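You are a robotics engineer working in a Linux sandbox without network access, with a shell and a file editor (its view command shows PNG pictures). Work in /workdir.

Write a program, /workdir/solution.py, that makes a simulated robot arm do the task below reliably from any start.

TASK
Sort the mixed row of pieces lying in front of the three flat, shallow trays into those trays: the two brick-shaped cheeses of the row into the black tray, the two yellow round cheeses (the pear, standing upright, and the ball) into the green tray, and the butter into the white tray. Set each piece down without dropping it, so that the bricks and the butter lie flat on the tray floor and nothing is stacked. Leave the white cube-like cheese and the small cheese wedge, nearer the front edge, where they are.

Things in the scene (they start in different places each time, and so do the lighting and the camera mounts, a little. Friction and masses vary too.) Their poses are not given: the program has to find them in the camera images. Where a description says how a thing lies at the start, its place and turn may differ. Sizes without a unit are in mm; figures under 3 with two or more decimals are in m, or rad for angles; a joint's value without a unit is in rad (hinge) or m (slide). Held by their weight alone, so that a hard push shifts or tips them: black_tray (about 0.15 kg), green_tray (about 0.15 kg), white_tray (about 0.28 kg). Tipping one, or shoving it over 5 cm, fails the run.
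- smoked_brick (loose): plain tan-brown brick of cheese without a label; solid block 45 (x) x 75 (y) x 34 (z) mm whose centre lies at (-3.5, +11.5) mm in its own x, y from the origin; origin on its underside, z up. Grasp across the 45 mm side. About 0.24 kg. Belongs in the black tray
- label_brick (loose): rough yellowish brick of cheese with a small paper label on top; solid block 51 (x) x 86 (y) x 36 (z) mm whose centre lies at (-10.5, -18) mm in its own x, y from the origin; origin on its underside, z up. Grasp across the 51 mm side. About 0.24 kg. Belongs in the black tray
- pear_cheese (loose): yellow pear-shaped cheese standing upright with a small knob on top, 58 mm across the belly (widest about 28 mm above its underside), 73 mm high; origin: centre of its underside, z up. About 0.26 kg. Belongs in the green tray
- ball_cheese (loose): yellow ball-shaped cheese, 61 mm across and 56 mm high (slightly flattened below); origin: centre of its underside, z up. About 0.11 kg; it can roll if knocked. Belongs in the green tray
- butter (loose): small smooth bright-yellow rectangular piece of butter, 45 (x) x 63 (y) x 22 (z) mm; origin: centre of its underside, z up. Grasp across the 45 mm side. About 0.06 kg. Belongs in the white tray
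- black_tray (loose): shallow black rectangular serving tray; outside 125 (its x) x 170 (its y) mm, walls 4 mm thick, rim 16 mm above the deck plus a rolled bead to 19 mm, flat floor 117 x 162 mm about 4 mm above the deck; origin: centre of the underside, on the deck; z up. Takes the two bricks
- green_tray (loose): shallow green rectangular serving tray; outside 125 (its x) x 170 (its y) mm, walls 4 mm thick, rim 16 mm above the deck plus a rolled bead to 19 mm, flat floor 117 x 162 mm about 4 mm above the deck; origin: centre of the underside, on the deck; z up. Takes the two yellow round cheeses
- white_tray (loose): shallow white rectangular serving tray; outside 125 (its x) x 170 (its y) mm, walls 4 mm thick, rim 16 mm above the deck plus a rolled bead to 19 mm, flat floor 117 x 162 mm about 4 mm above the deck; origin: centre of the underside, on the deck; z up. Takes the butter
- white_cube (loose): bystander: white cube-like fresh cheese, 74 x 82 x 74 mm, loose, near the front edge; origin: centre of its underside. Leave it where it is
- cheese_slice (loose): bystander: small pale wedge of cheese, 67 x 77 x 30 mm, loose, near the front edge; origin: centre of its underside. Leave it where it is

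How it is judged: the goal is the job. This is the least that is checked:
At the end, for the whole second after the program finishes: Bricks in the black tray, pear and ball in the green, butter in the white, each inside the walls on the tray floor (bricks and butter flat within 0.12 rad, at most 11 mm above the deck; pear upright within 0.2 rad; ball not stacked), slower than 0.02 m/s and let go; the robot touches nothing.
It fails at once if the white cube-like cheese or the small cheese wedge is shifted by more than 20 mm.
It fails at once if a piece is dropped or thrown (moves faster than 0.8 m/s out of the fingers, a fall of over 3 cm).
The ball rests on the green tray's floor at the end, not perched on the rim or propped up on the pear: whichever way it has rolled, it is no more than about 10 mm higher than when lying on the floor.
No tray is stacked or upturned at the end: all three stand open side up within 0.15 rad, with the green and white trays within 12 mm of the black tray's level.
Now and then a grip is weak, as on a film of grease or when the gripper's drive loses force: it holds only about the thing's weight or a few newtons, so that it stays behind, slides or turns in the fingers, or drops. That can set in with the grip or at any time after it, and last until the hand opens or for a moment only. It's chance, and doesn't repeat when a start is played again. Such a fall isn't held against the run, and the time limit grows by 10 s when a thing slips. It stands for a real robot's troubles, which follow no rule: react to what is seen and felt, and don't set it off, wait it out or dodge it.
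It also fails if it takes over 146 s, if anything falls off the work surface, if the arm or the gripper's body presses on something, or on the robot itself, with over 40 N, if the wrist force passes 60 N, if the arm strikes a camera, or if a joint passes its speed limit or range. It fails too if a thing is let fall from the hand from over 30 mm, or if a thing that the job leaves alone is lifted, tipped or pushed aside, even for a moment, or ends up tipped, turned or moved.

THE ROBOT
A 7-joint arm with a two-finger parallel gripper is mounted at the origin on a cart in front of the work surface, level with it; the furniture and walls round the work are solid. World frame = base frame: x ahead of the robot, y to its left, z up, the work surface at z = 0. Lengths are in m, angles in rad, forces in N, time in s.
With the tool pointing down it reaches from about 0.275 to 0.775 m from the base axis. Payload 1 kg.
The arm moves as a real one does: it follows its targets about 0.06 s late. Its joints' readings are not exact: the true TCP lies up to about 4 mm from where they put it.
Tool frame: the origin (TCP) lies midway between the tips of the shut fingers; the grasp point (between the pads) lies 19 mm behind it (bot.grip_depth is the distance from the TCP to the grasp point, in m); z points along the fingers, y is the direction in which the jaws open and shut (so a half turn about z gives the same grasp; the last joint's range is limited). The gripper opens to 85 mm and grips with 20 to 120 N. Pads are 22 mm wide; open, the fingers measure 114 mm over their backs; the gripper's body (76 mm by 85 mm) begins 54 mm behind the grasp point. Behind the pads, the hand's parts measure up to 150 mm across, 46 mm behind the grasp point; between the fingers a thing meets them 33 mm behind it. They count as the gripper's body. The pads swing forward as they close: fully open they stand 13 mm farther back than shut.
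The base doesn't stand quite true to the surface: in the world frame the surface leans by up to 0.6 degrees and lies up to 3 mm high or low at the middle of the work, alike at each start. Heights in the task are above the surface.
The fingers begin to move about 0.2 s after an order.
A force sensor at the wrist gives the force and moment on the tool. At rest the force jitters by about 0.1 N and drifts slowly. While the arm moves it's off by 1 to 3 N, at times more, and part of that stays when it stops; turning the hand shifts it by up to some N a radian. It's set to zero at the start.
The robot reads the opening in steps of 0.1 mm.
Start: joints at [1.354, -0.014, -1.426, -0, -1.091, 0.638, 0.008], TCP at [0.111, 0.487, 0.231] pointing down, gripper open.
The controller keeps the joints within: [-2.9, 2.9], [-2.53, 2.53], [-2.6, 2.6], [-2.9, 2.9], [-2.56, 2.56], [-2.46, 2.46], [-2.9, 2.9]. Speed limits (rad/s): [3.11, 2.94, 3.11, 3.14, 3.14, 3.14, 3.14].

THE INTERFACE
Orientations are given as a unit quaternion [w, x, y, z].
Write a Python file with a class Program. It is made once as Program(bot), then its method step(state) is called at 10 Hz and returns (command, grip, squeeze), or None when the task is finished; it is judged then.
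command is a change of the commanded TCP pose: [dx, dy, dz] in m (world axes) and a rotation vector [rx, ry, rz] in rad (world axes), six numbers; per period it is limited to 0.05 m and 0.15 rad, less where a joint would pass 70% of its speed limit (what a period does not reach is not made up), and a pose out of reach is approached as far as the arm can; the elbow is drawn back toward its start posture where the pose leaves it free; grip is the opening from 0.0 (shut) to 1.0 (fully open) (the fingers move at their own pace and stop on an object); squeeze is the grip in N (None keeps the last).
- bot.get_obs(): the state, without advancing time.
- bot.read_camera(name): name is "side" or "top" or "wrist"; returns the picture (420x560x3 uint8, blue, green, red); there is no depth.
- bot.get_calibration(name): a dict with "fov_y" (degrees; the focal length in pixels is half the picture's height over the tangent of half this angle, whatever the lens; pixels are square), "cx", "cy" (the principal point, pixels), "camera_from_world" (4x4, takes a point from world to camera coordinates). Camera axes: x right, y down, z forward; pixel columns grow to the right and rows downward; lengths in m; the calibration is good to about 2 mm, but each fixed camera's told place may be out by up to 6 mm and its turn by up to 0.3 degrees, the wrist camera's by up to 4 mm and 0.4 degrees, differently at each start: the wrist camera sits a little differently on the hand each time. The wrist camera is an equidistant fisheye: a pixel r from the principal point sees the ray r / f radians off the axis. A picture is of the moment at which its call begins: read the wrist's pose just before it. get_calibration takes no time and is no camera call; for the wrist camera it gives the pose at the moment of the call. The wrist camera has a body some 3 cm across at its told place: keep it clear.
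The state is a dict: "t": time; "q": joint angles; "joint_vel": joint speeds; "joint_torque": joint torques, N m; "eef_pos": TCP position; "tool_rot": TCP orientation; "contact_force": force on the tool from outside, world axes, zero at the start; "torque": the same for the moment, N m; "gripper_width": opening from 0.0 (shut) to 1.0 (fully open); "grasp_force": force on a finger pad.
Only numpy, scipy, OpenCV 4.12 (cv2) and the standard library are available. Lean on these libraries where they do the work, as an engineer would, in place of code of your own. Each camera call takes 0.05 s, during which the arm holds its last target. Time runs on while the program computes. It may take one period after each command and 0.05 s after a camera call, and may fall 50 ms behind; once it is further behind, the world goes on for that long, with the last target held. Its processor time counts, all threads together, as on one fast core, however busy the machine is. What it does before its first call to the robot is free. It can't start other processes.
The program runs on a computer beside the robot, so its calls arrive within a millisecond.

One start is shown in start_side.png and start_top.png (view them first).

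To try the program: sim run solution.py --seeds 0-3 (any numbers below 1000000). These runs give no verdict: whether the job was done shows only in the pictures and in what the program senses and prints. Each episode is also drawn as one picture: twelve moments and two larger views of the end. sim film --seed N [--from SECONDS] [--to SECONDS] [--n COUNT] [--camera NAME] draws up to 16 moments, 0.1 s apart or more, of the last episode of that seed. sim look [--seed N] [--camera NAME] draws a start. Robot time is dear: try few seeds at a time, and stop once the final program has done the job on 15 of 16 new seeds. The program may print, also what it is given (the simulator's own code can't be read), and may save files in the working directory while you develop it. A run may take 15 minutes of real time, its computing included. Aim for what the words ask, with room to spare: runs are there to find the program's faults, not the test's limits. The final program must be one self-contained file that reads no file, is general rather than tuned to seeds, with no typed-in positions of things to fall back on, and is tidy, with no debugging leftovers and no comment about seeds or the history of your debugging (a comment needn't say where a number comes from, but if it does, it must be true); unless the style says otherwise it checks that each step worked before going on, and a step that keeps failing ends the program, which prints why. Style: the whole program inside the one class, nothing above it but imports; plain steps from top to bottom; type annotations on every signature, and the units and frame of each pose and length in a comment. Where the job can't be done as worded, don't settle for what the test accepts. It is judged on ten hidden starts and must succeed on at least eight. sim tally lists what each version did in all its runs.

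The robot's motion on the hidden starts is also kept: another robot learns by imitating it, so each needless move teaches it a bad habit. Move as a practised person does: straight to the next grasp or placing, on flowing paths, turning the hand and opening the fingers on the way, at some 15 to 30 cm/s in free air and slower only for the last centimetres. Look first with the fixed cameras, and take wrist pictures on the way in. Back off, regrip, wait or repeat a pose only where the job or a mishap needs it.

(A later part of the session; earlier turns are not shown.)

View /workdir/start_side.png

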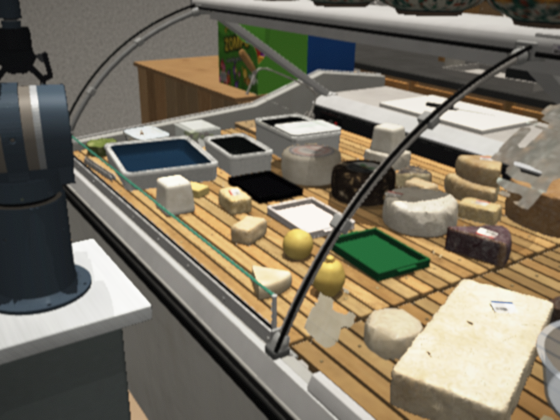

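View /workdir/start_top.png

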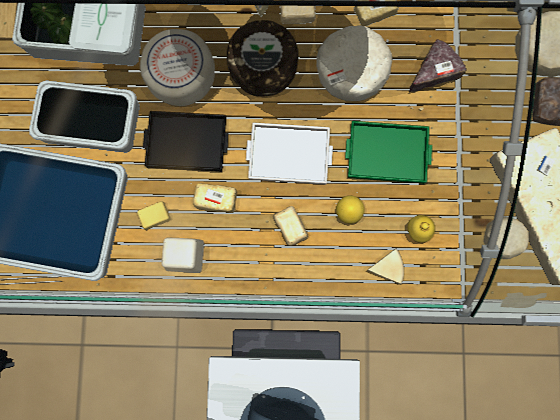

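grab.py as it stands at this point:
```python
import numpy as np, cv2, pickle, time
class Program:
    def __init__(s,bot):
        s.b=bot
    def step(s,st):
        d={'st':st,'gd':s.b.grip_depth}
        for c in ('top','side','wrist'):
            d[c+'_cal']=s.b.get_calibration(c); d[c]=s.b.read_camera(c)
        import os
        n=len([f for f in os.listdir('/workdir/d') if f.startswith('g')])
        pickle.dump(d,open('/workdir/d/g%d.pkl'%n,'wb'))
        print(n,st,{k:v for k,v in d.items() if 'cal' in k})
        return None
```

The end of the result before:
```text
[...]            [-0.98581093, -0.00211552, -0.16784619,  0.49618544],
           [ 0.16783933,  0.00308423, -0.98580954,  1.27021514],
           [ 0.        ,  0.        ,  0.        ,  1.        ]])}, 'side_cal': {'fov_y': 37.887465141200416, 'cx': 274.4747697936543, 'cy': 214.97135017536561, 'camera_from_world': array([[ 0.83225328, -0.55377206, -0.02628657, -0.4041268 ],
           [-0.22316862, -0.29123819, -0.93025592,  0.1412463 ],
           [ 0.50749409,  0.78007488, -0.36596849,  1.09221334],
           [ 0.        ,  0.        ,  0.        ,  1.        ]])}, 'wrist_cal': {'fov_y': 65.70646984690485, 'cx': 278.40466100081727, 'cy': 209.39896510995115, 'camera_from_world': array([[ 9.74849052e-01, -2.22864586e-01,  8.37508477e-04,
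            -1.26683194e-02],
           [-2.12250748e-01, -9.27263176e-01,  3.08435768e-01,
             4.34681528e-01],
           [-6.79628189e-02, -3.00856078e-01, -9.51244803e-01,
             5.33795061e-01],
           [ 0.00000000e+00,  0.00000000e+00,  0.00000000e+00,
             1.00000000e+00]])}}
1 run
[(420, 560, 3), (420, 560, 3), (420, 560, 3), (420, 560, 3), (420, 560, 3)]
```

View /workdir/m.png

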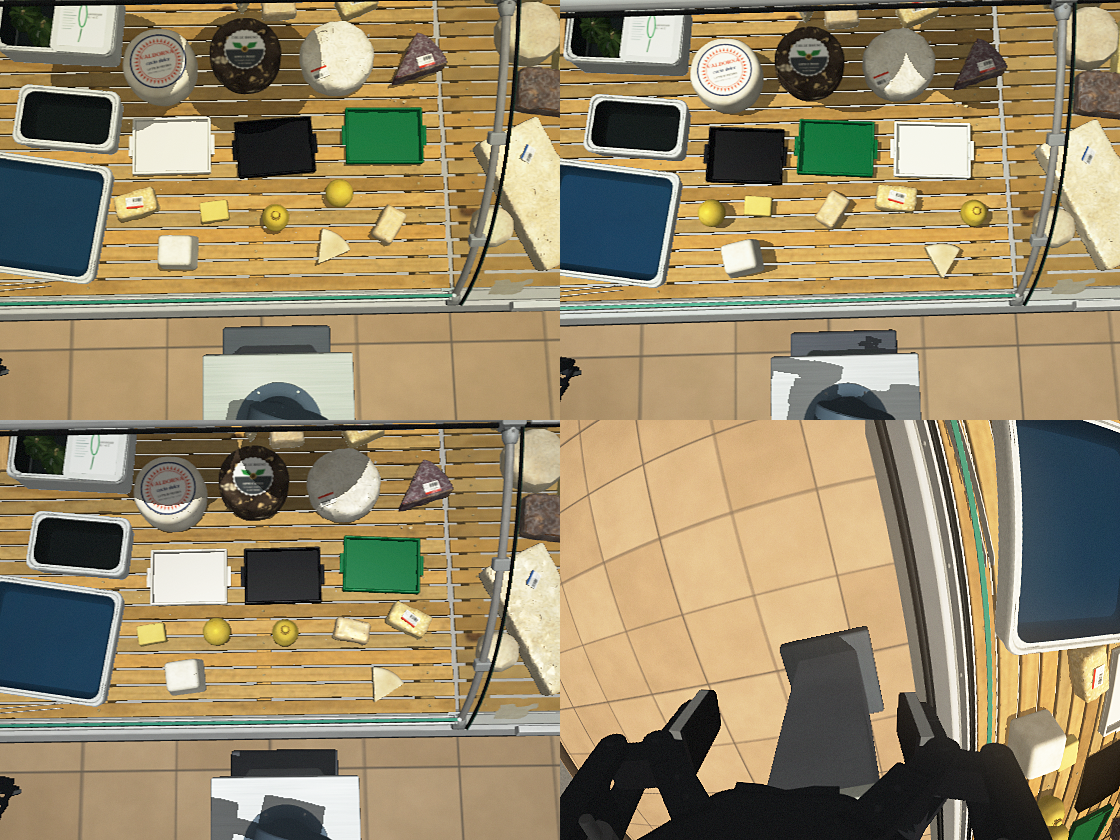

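```bash
cd /workdir; sed -i '/print(n/d; s/n=len.*/n=int(time.time()*1000)%10**9/' grab.py; sim run grab.py --seeds 1-15 | grep -c ran; ls d; cat > common.py <<'E'
import numpy as np, cv2, pickle, glob
def load(): return [pickle.load(open(f,'rb')) for f in sorted(glob.glob('/workdir/d/g*.pkl'),key=lambda f:int(f.split('/g')[-1][:-4]))]
def proj(cal,P,fish=False):
    T=cal['camera_from_world']; p=P@T[:3,:3].T+T[:3,3]; f=210/np.tan(np.radians(cal['fov_y'])/2)
    if fish:
        r=np.hypot(p[...,0],p[...,1]); k=f*np.arctan2(r,p[...,2])/np.maximum(r,1e-9)
    else: k=f/p[...,2]
    return np.stack([cal['cx']+k*p[...,0],cal['cy']+k*p[...,1]],-1)
def ortho(im,cal,z,x0=.25,x1=.8,y0=-.45,y1=.45,res=.001,fish=False):
    X,Y=np.meshgrid(np.arange(x1,x0,-res),np.arange(y1,y0,-res),indexing='ij')
    uv=proj(cal,np.stack([X,Y,np.full_like(X,z)],-1),fish).astype('f4')
    return cv2.remap(im,uv[...,0],uv[...,1],cv2.INTER_CUBIC)
E
python3 -c "
from common import *
D=load()
o=[ortho(d['top'],d['top_cal'],.02,.28,.76,-.42,.42) for d in D]
for k in range(0,16,6):
  oo=(o[k:k+6]+o[:2])[:6]
  cv2.imwrite(f'm{k}.png',np.vstack([np.hstack(oo[i:i+2]) for i in (0,2,4)]))
for d in D: print([np.linalg.inv(d[c+'_cal']['camera_from_world'])[:3,3].round(3) for c in ('top','side','wrist')],d['st']['eef_pos'].round(3),d['gd'])
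cv2.imwrite('m.png',cv2.resize(D[1]['side'],None,fx=2.5,fy=2.5,interpolation=cv2.INTER_CUBIC))
"
```

View /workdir/m0.png

View /workdir/m6.png

View /workdir/m.png

```text
15
g0.pkl
g222686378.pkl
g222686391.pkl
g222686504.pkl
g222690429.pkl
g222696760.pkl
g222696964.pkl
g222697202.pkl
g222700782.pkl
g222705775.pkl
g222706807.pkl
g222707447.pkl
g222710241.pkl
g222715171.pkl
g222715252.pkl
g222716248.pkl
[array([0.276, 0.013, 1.336]), array([-0.186, -1.035,  0.52 ]), array([0.141, 0.561, 0.374])] [0.111 0.487 0.231] 0.0187
[array([ 0.277, -0.006,  1.355]), array([-0.187, -1.037,  0.535]), array([0.141, 0.561, 0.374])] [0.111 0.487 0.231] 0.0187
[array([0.276, 0.002, 1.331]), array([-0.169, -1.03 ,  0.544]), array([0.141, 0.561, 0.374])] [0.111 0.487 0.231] 0.0187
[array([ 0.262, -0.006,  1.36 ]), array([-0.164, -1.035,  0.539]), array([0.141, 0.561, 0.374])] [0.111 0.487 0.231] 0.0187
[array([0.278, 0.   , 1.328]), array([-0.18 , -1.029,  0.544]), array([0.141, 0.561, 0.374])] [0.111 0.487 0.231] 0.0187
[array([0.252, 0.   , 1.358]), array([-0.158, -1.04 ,  0.529]), array([0.141, 0.561, 0.374])] [0.111 0.487 0.231] 0.0187
[array([ 0.26 , -0.019,  1.358]), array([-0.184, -1.04 ,  0.545]), array([0.141, 0.561, 0.374])] [0.111 0.487 0.231] 0.0187
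[array([0.277, 0.011, 1.328]), array([-0.185, -1.054,  0.515]), array([0.141, 0.561, 0.374])] [0.111 0.487 0.231] 0.0187
[array([0.251, 0.007, 1.35 ]), array([-0.158, -1.027,  0.537]), array([0.141, 0.561, 0.374])] [0.111 0.487 0.231] 0.0187
[array([ 0.265, -0.004,  1.361]), array([-0.172, -1.014,  0.52 ]), array([0.141, 0.561, 0.374])] [0.111 0.487 0.231] 0.0187
[array([ 0.25 , -0.005,  1.355]), array([-0.168, -1.054,  0.527]), array([0.141, 0.561, 0.374])] [0.111 0.487 0.231] 0.0187
[array([ 2.530e-01, -1.000e-03,  1.329e+00]), array([-0.181, -1.037,  0.526]), array([0.141, 0.561, 0.374])] [0.111 0.487 0.231] 0.0187
[array([ 0.257, -0.008,  1.361]), array([-0.163, -1.046,  0.54 ]), array([0.141, 0.561, 0.374])] [0.111 0.487 0.231] 0.0187
[array([ 0.252, -0.004,  1.329]), array([-0.154, -1.021,  0.525]), array([0.141, 0.561, 0.374])] [0.111 0.487 0.231] 0.0187
[array([ 0.276, -0.014,  1.337]), array([-0.159, -1.052,  0.525]), array([0.141, 0.561, 0.374])] [0.111 0.487 0.231] 0.0187
[array([ 0.256, -0.015,  1.328]), array([-0.154, -1.052,  0.538]), array([0.141, 0.561, 0.374])] [0.111 0.487 0.231] 0.0187
```

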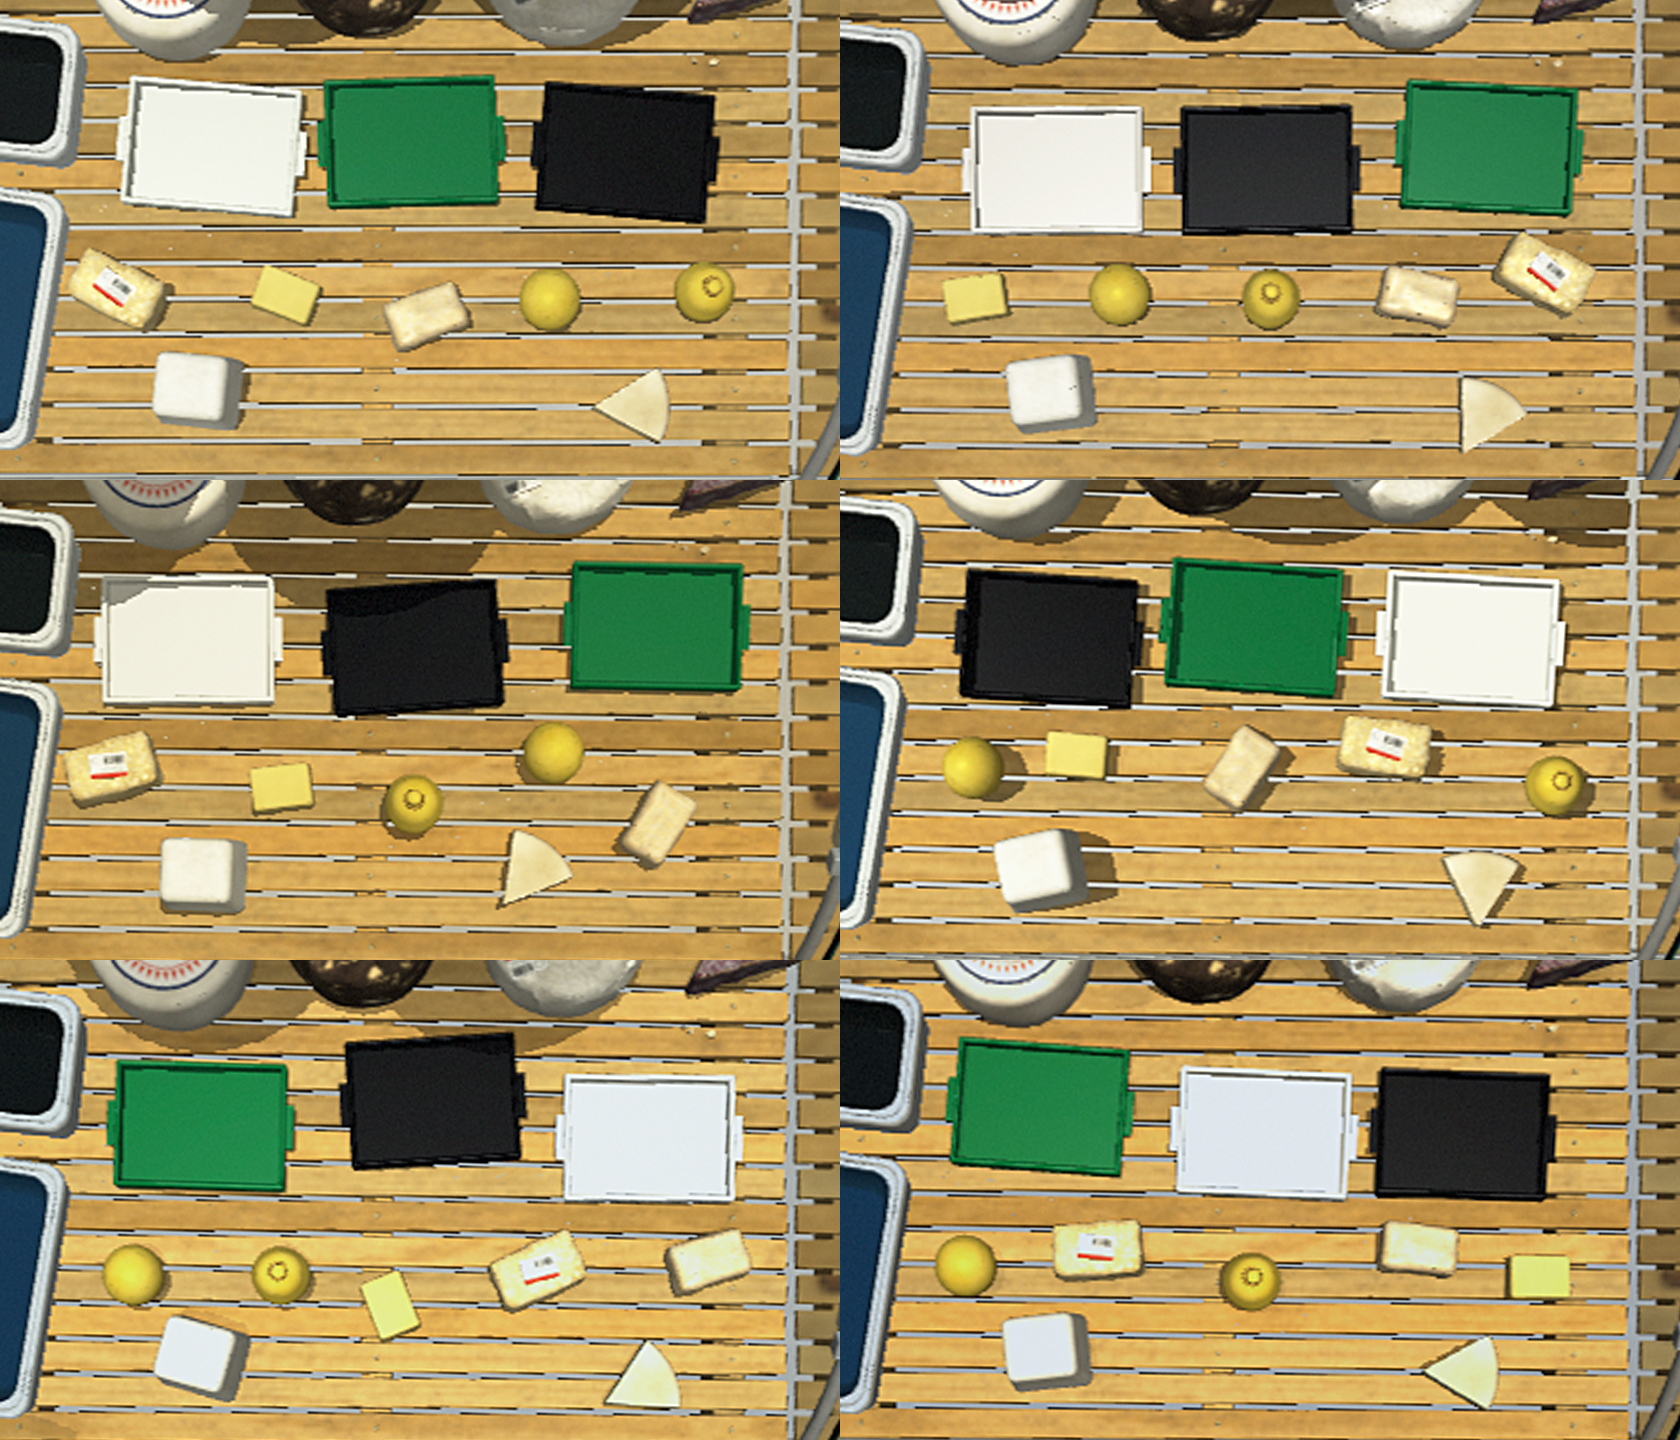

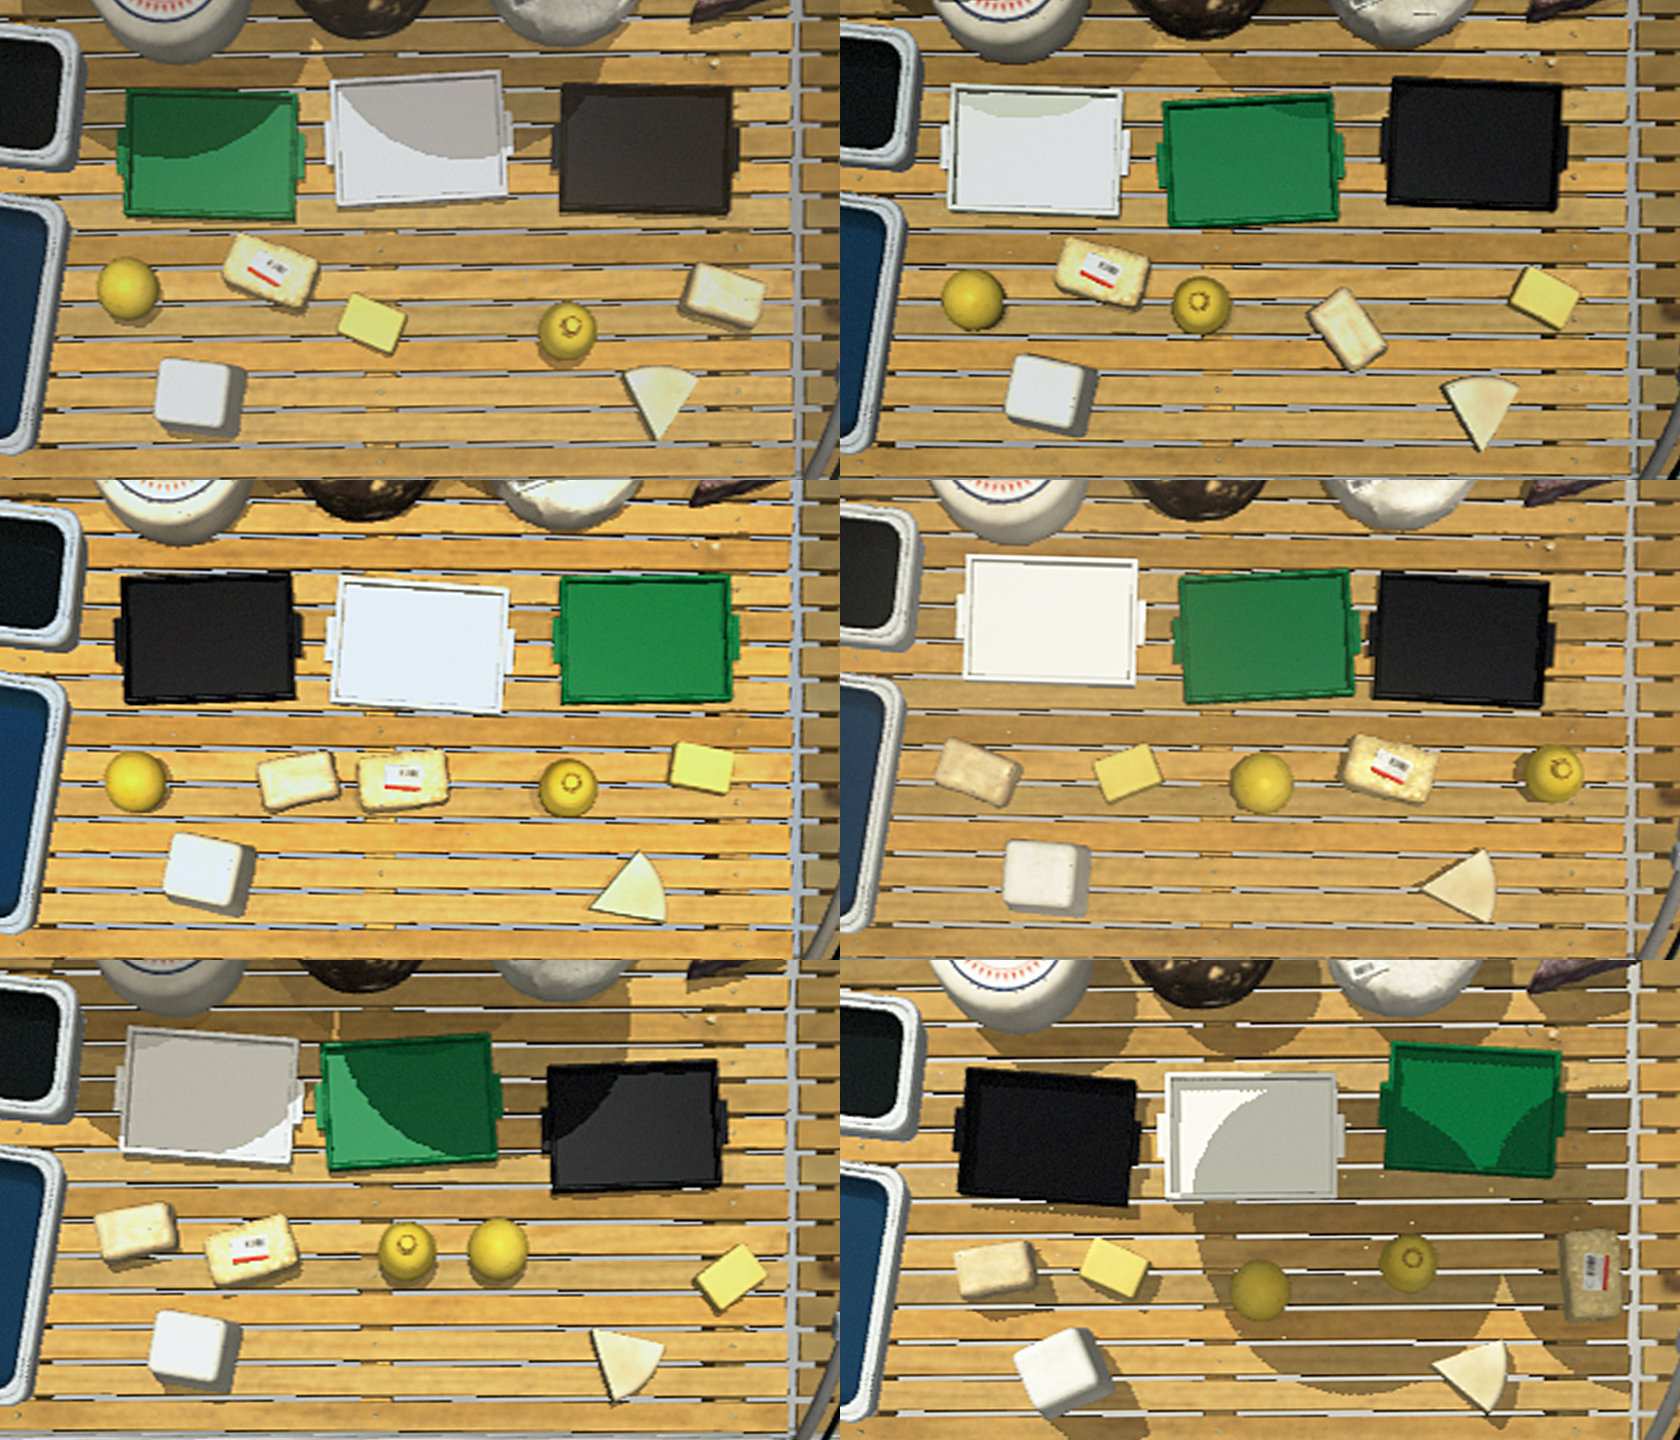

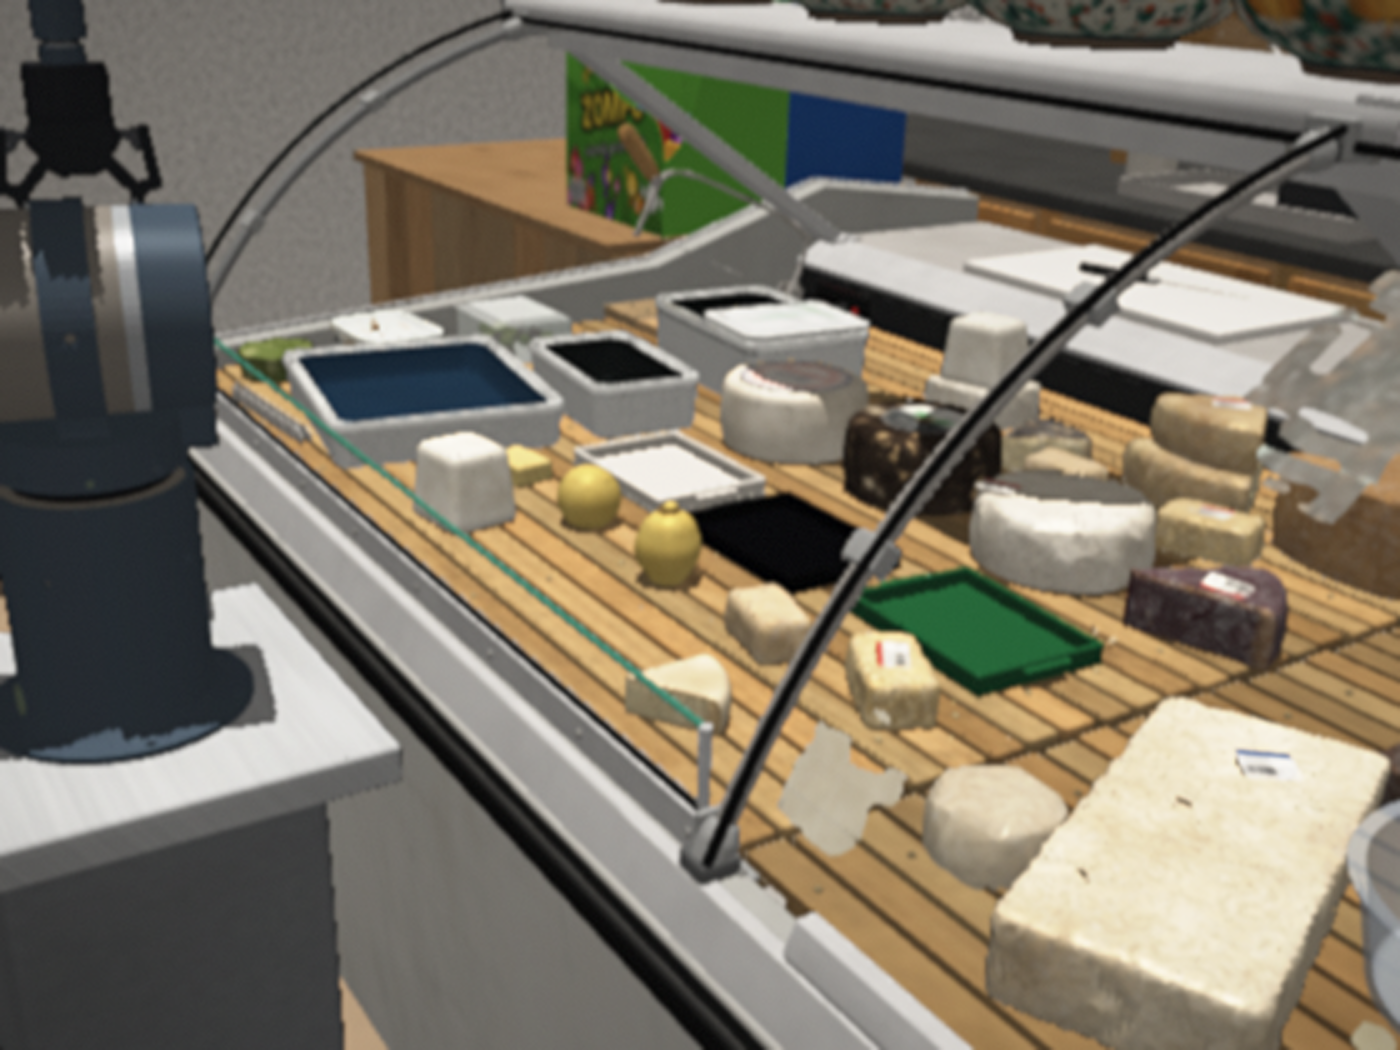

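```bash
cd /workdir; python3 -c "
from common import *
D=load(); d=D[1]
top=cv2.resize(d['top'],None,fx=2.5,fy=2.5,interpolation=cv2.INTER_CUBIC)
side=cv2.resize(d['side'],None,fx=2.5,fy=2.5,interpolation=cv2.INTER_CUBIC)
def ray(cal,u,v):
    T=np.linalg.inv(cal['camera_from_world']); f=210/np.tan(np.radians(cal['fov_y'])/2)
    r=T[:3,:3]@[(u-cal['cx'])/f,(v-cal['cy'])/f,1]; return T[:3,3],r
for y,col in ((-.36,(0,0,255)),(-.38,(0,255,0)),(-.40,(255,0,0))):
  for u,v in [(710,850),(770,715),(815,630),(865,550),(930,460),(990,395),(1090,300),(1200,210),(1325,135)]:
    o,r=ray(d['side_cal'],u/2.5,v/2.5); P=o+r*(y-o[1])/r[1]; print(P.round(3))
    cv2.circle(top,tuple((proj(d['top_cal'],P)*2.5).astype(int)),4,col,-1)
cv2.imwrite('m.png',top)
out=[]
for i in (0,4,8,9,11,6):
    o=ortho(D[i]['top'],D[i]['top_cal'],.02,.30,.72,-.40,.40).astype('f4')+4
    o=cv2.GaussianBlur(o,(0,0),1.5)
    a=np.log(o[...,1]/o[...,2]); b=np.log(o[...,0]/o[...,1]); a-=np.median(a); b-=np.median(b)
    out.append(np.hstack([np.clip(128+a*500,0,255),np.clip(128+b*200,0,255)]))
cv2.imwrite('m0.png',cv2.resize(np.vstack(out),None,fx=.75,fy=.75))
"; (for s in $(seq 100 147); do sim look --seed $s --camera top; done) | tail -1
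```

View /workdir/m.png

View /workdir/m0.png

```text
[ 0.277 -0.36  -0.013]
[ 0.318 -0.36   0.072]
[ 0.35  -0.36   0.124]
[ 0.385 -0.36   0.17 ]
[ 0.432 -0.36   0.222]
[ 0.478 -0.36   0.258]
[ 0.558 -0.36   0.31 ]
[ 0.651 -0.36   0.361]
[ 0.77  -0.36   0.403]
[ 0.263 -0.38   0.003]
[ 0.303 -0.38   0.086]
[ 0.334 -0.38   0.136]
[ 0.368 -0.38   0.181]
[ 0.414 -0.38   0.231]
[ 0.458 -0.38   0.266]
[ 0.536 -0.38   0.317]
[ 0.627 -0.38   0.366]
[ 0.741 -0.38   0.407]
[ 0.249 -0.4    0.019]
[ 0.288 -0.4    0.1  ]
[ 0.318 -0.4    0.148]
[ 0.351 -0.4    0.192]
[ 0.396 -0.4    0.24 ]
[ 0.439 -0.4    0.274]
[ 0.514 -0.4    0.323]
[ 0.602 -0.4    0.371]
[ 0.713 -0.4    0.411]
picture: /workdir/pics/look_53.png
[ WARN:0@0.576] global loadsave.cpp:1063 imwrite_ Unsupported depth image for selected encoder is fallbacked to CV_8U.
```

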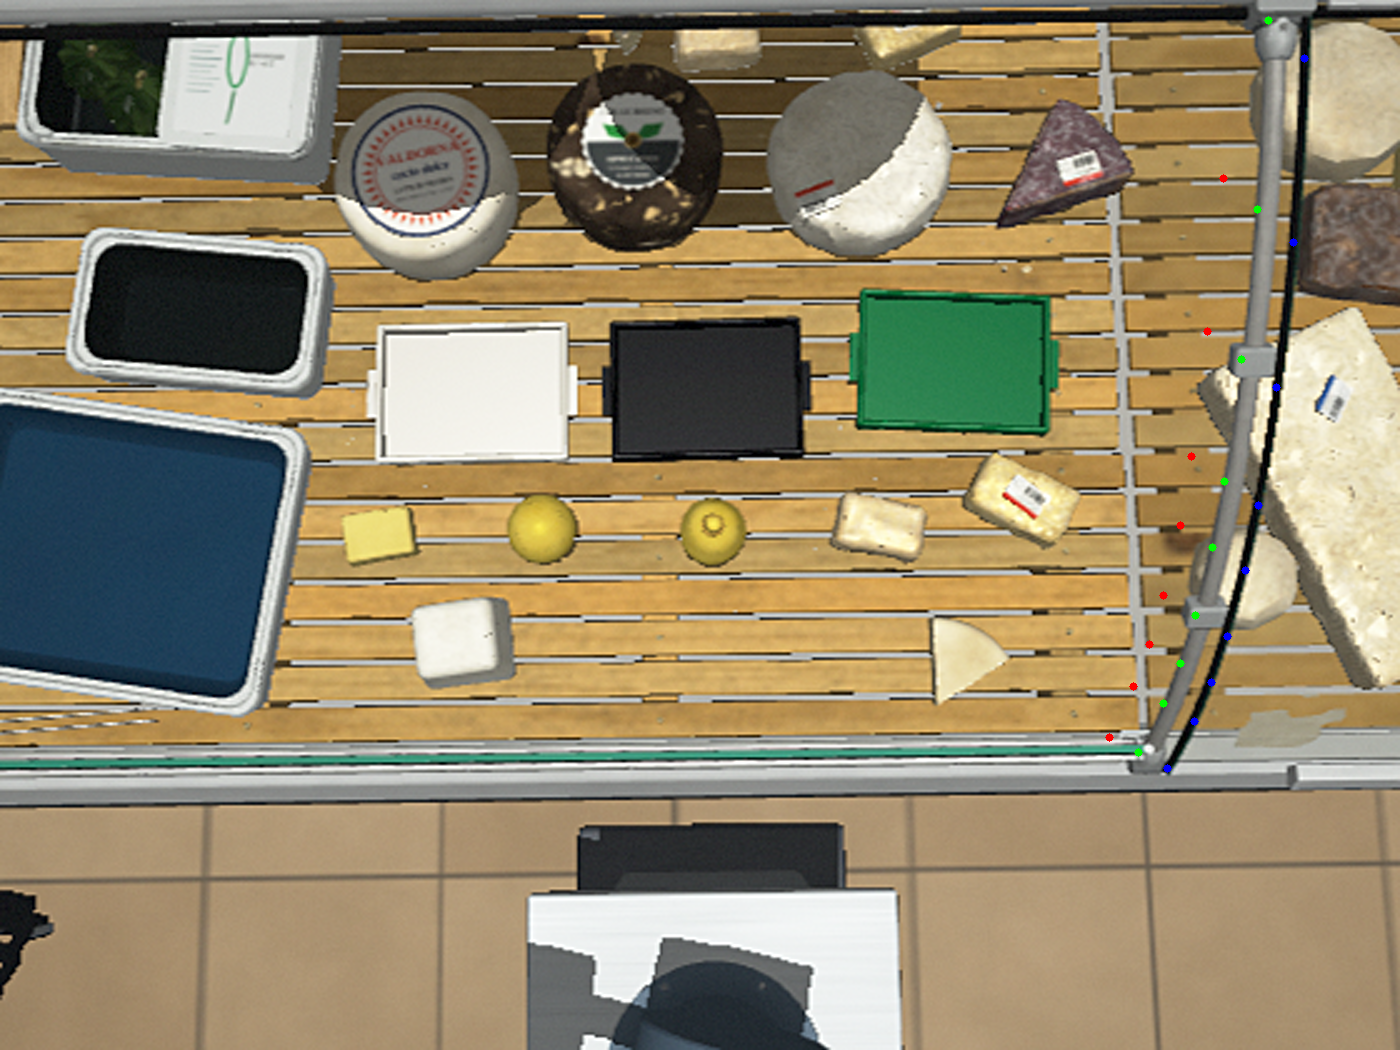

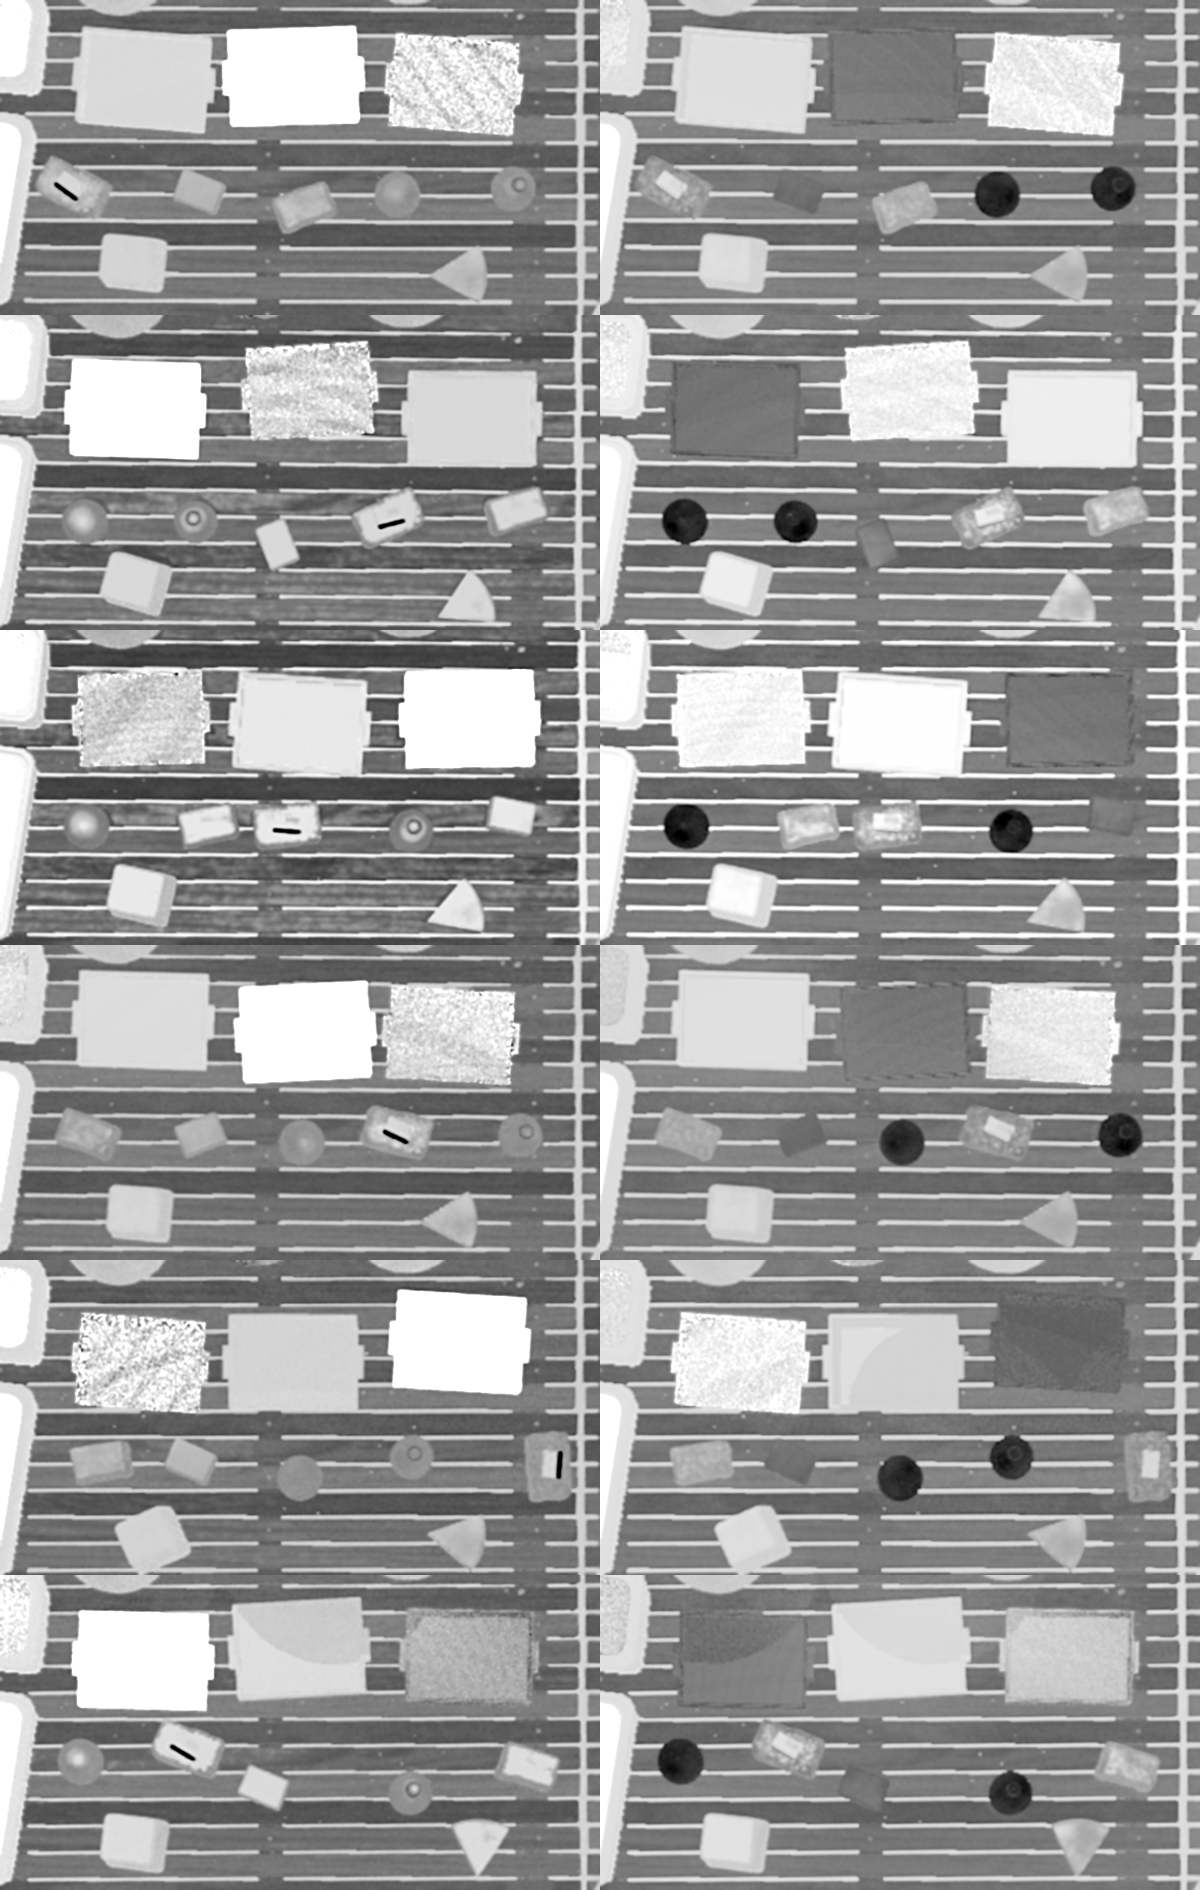

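```bash
cd /workdir; ls pics | grep -v look | head -3; python3 -c "
import cv2,numpy as np
ims=[cv2.imread(f'pics/look_{i}.png')[95:300,90:500] for i in range(6,54)]
for k in range(2): cv2.imwrite(f'm{k}.png',np.vstack([np.hstack(ims[k*24+i*4:k*24+i*4+4]) for i in range(6)]))
"; sim look --seed 3 --camera foo; sim film --seed 3 --n 1
```

View /workdir/m0.png

View /workdir/m1.png

```text
picture: /workdir/pics/part_0_3.png
refused: cameras: side, top, wrist
```

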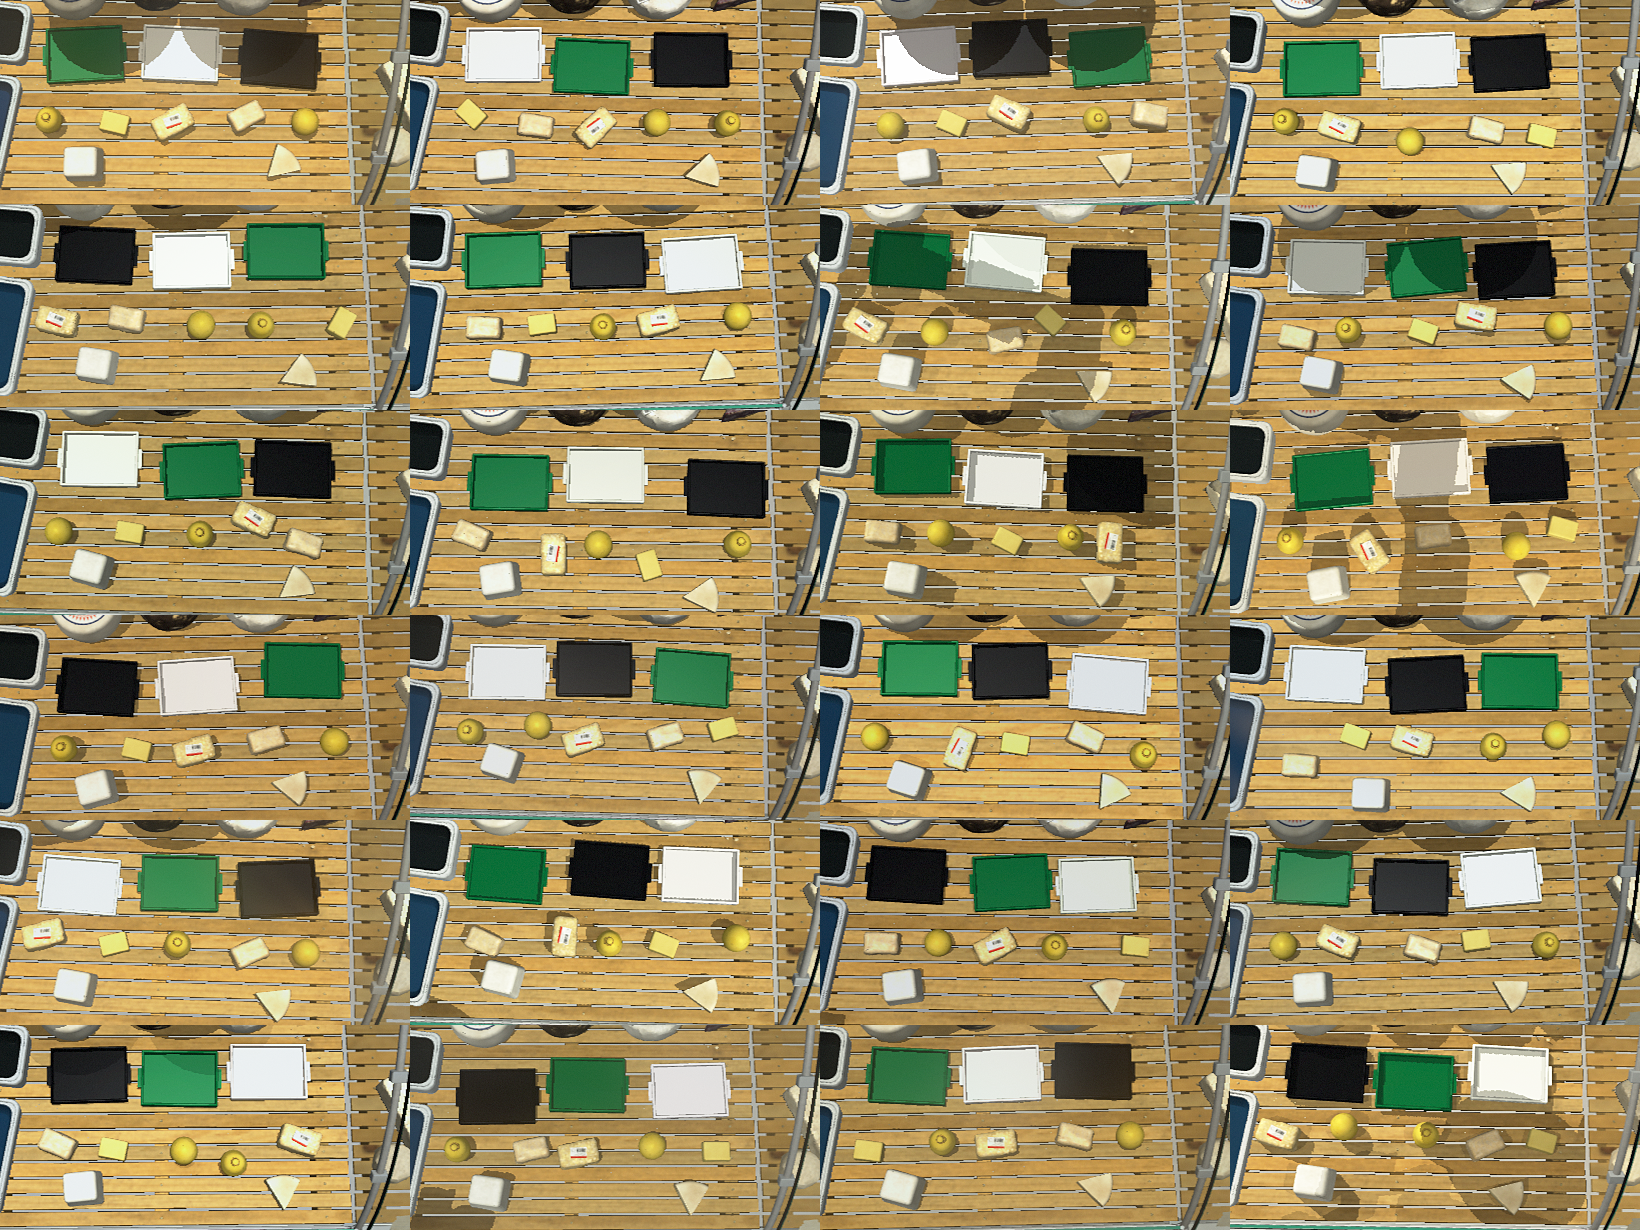

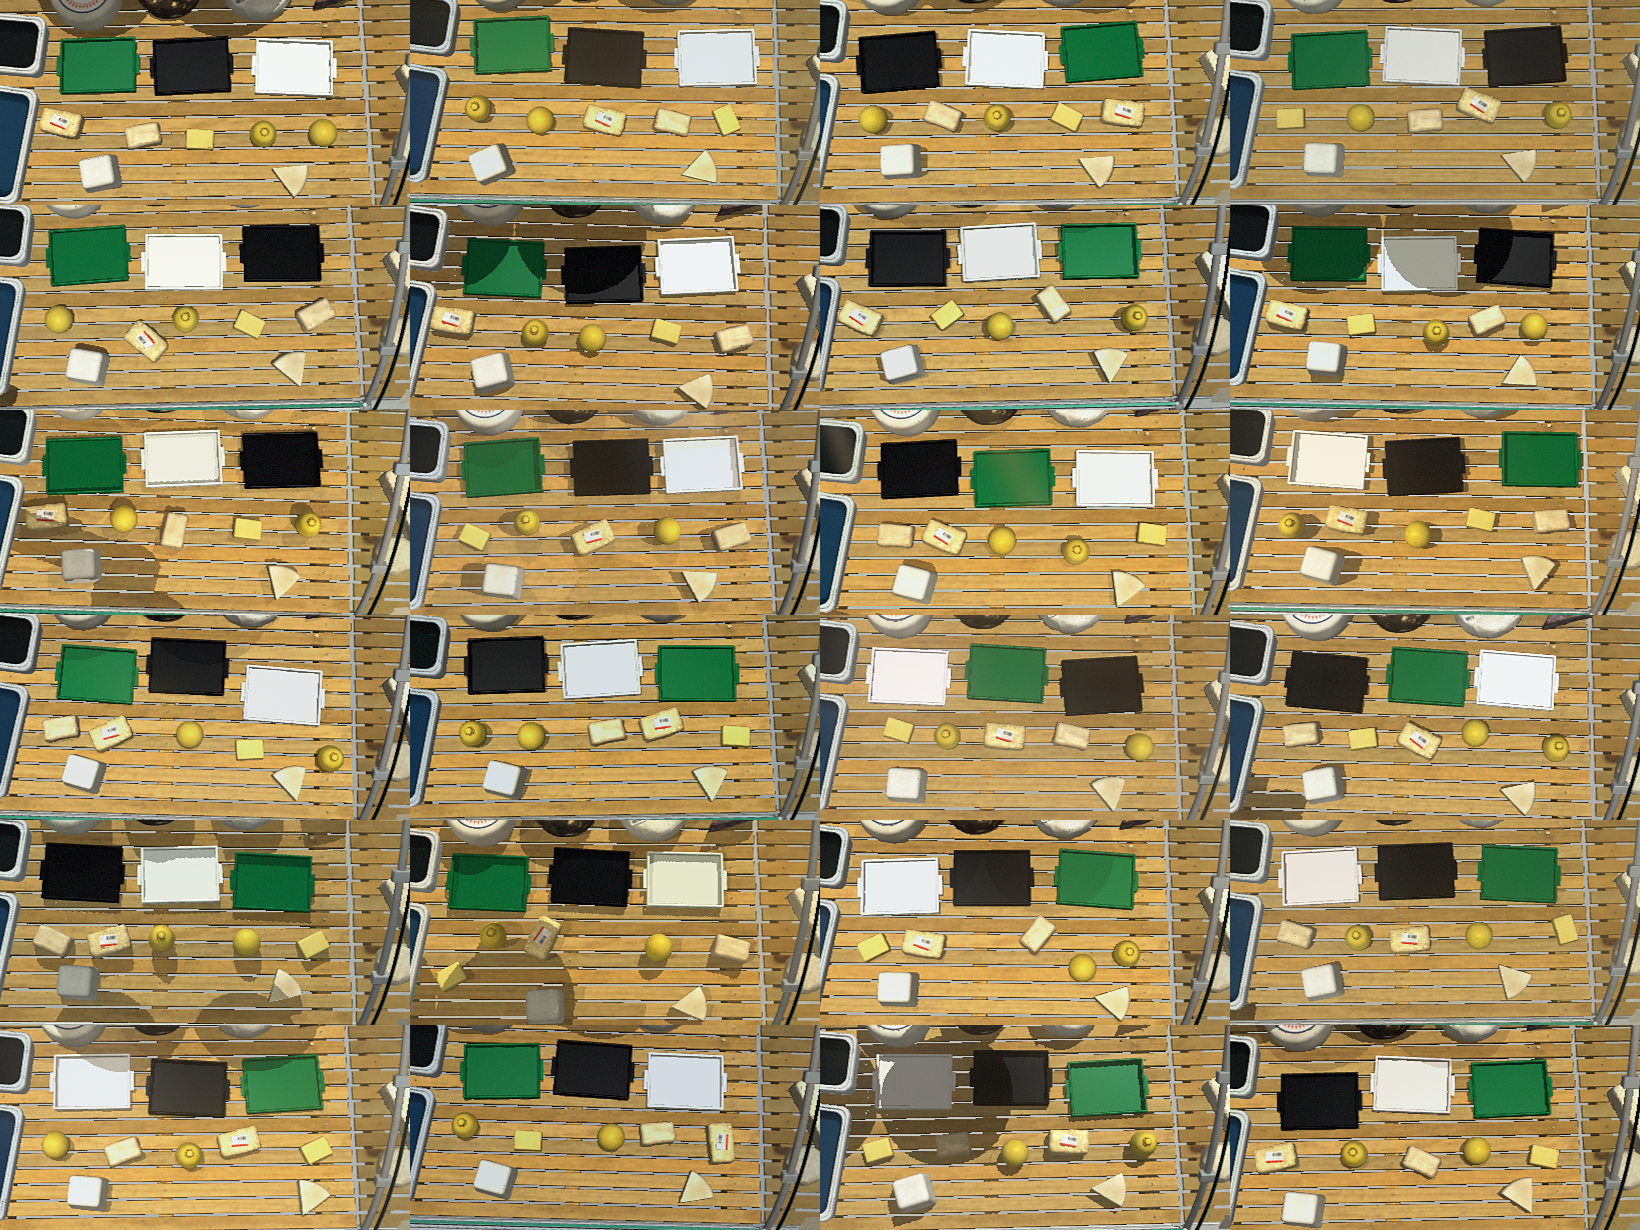

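```bash
cd /workdir; cat > probe.py <<'E'
import numpy as np, cv2, pickle
from scipy.spatial.transform import Rotation as R
class Program:
    def __init__(s,bot):
        s.b=bot; s.g=s.run(); s.log=[]; s.pics=[]; s.grip=1.
    def step(s,st):
        s.st=st
        c=next(s.g,None)
        s.log.append((st,c))
        if c is None: pickle.dump((s.log,s.pics),open('/workdir/d/probe.pkl','wb')); return None
        return c,s.grip,40
    def snap(s,cams=('wrist','top','side')):
        d={'st':s.b.get_obs()}
        for c in cams: d[c+'_cal']=s.b.get_calibration(c); d[c]=s.b.read_camera(c)
        s.pics.append(d)
    def go(s,p,yaw,T,hold=3):
        p=np.array(p); r=R.from_euler('z',yaw,degrees=True)*R.from_euler('x',np.pi)
        dp=p-s.p; dr=(r*s.r.inv()).as_rotvec(); n=int(T*10); u=np.linspace(0,1,n+1); u=u*u*(3-2*u)
        for k in np.diff(u): yield np.r_[dp*k,dr*k]
        s.p,s.r=p,r
        for _ in range(hold): yield np.zeros(6)
    def touch(s):
        f0=s.st['contact_force'][2]
        while s.st['contact_force'][2]-f0<3 and s.p[2]>-.012:
            s.p=s.p-[0,0,.001]; yield np.array([0,0,-.001,0,0,0])
        for _ in range(2): yield np.zeros(6)
        print('touch',s.st['eef_pos'],s.p,s.st['contact_force'],s.st['gripper_width'])
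    def run(s):
        s.p=s.st['eef_pos'].copy(); s.r=R.from_quat(s.st['tool_rot'],scalar_first=True)
        yield from s.go([.47,.12,.12],90,2.5); s.snap()
        yield from s.go([.47,-.05,.10],90,1); s.snap()
        yield from s.go([.47,-.2,.10],90,1); s.snap()
        yield from s.go([.6,-.1,.08],0,1.6); s.snap()
        yield from s.go([.39,-.05,.08],0,1.5); s.snap()
        for g in (.7,0):
            s.grip=g
            for _ in range(9): yield np.zeros(6)
            s.snap(('wrist','side'))
        yield from s.go([.39,-.05,.01],0,.7)
        yield from s.touch(); s.snap(('wrist','side'))
        s.grip=.6
        yield from s.go([.39,-.05,.008],0,.3,6)
        yield from s.touch()
        s.grip=1
        yield from s.go([.39,-.05,.002],0,.3,6)
        yield from s.touch()
        s.grip=0
        yield from s.go([.39,-.05,.08],0,.5,0)
        yield from s.go([.52,.2,.08],0,1.3,0)
        yield from s.go([.52,.2,.01],0,.7)
        yield from s.touch()
        yield from s.go([.52,.2,.09],0,.5,0)
        yield from s.go([.52,-.22,.09],0,1.8,0)
        yield from s.go([.52,-.22,.01],0,.7)
        yield from s.touch(); s.snap()
        yield from s.go([.52,-.22,.09],0,.5,0)
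E
sim run probe.py --seeds 0; python3 -c "
from common import *
log,P=pickle.load(open('d/probe.pkl','rb'))
np.set_printoptions(precision=4,suppress=True,linewidth=200)
p=log[0][0]['eef_pos'].copy()
for st,c in log[:175]:
    print('%.2f'%st['t'],st['eef_pos'],((p-st['eef_pos'])*1e3).round(1),(c[:3]*1e3).round(1),st['contact_force'].round(1),round(st['gripper_width']*85,1),st['q'].round(2)); p+=c[:3]
cv2.imwrite('m0.png',np.vstack([np.hstack([d[c] for c in ('wrist','top','side')]) for d in P[:4]]))
cv2.imwrite('m1.png',np.vstack([np.hstack([d[c] for d in P[4:7]]) for c in ('wrist','side')]+[np.hstack([P[8][c] for c in ('wrist','top','side')])]))
"
```

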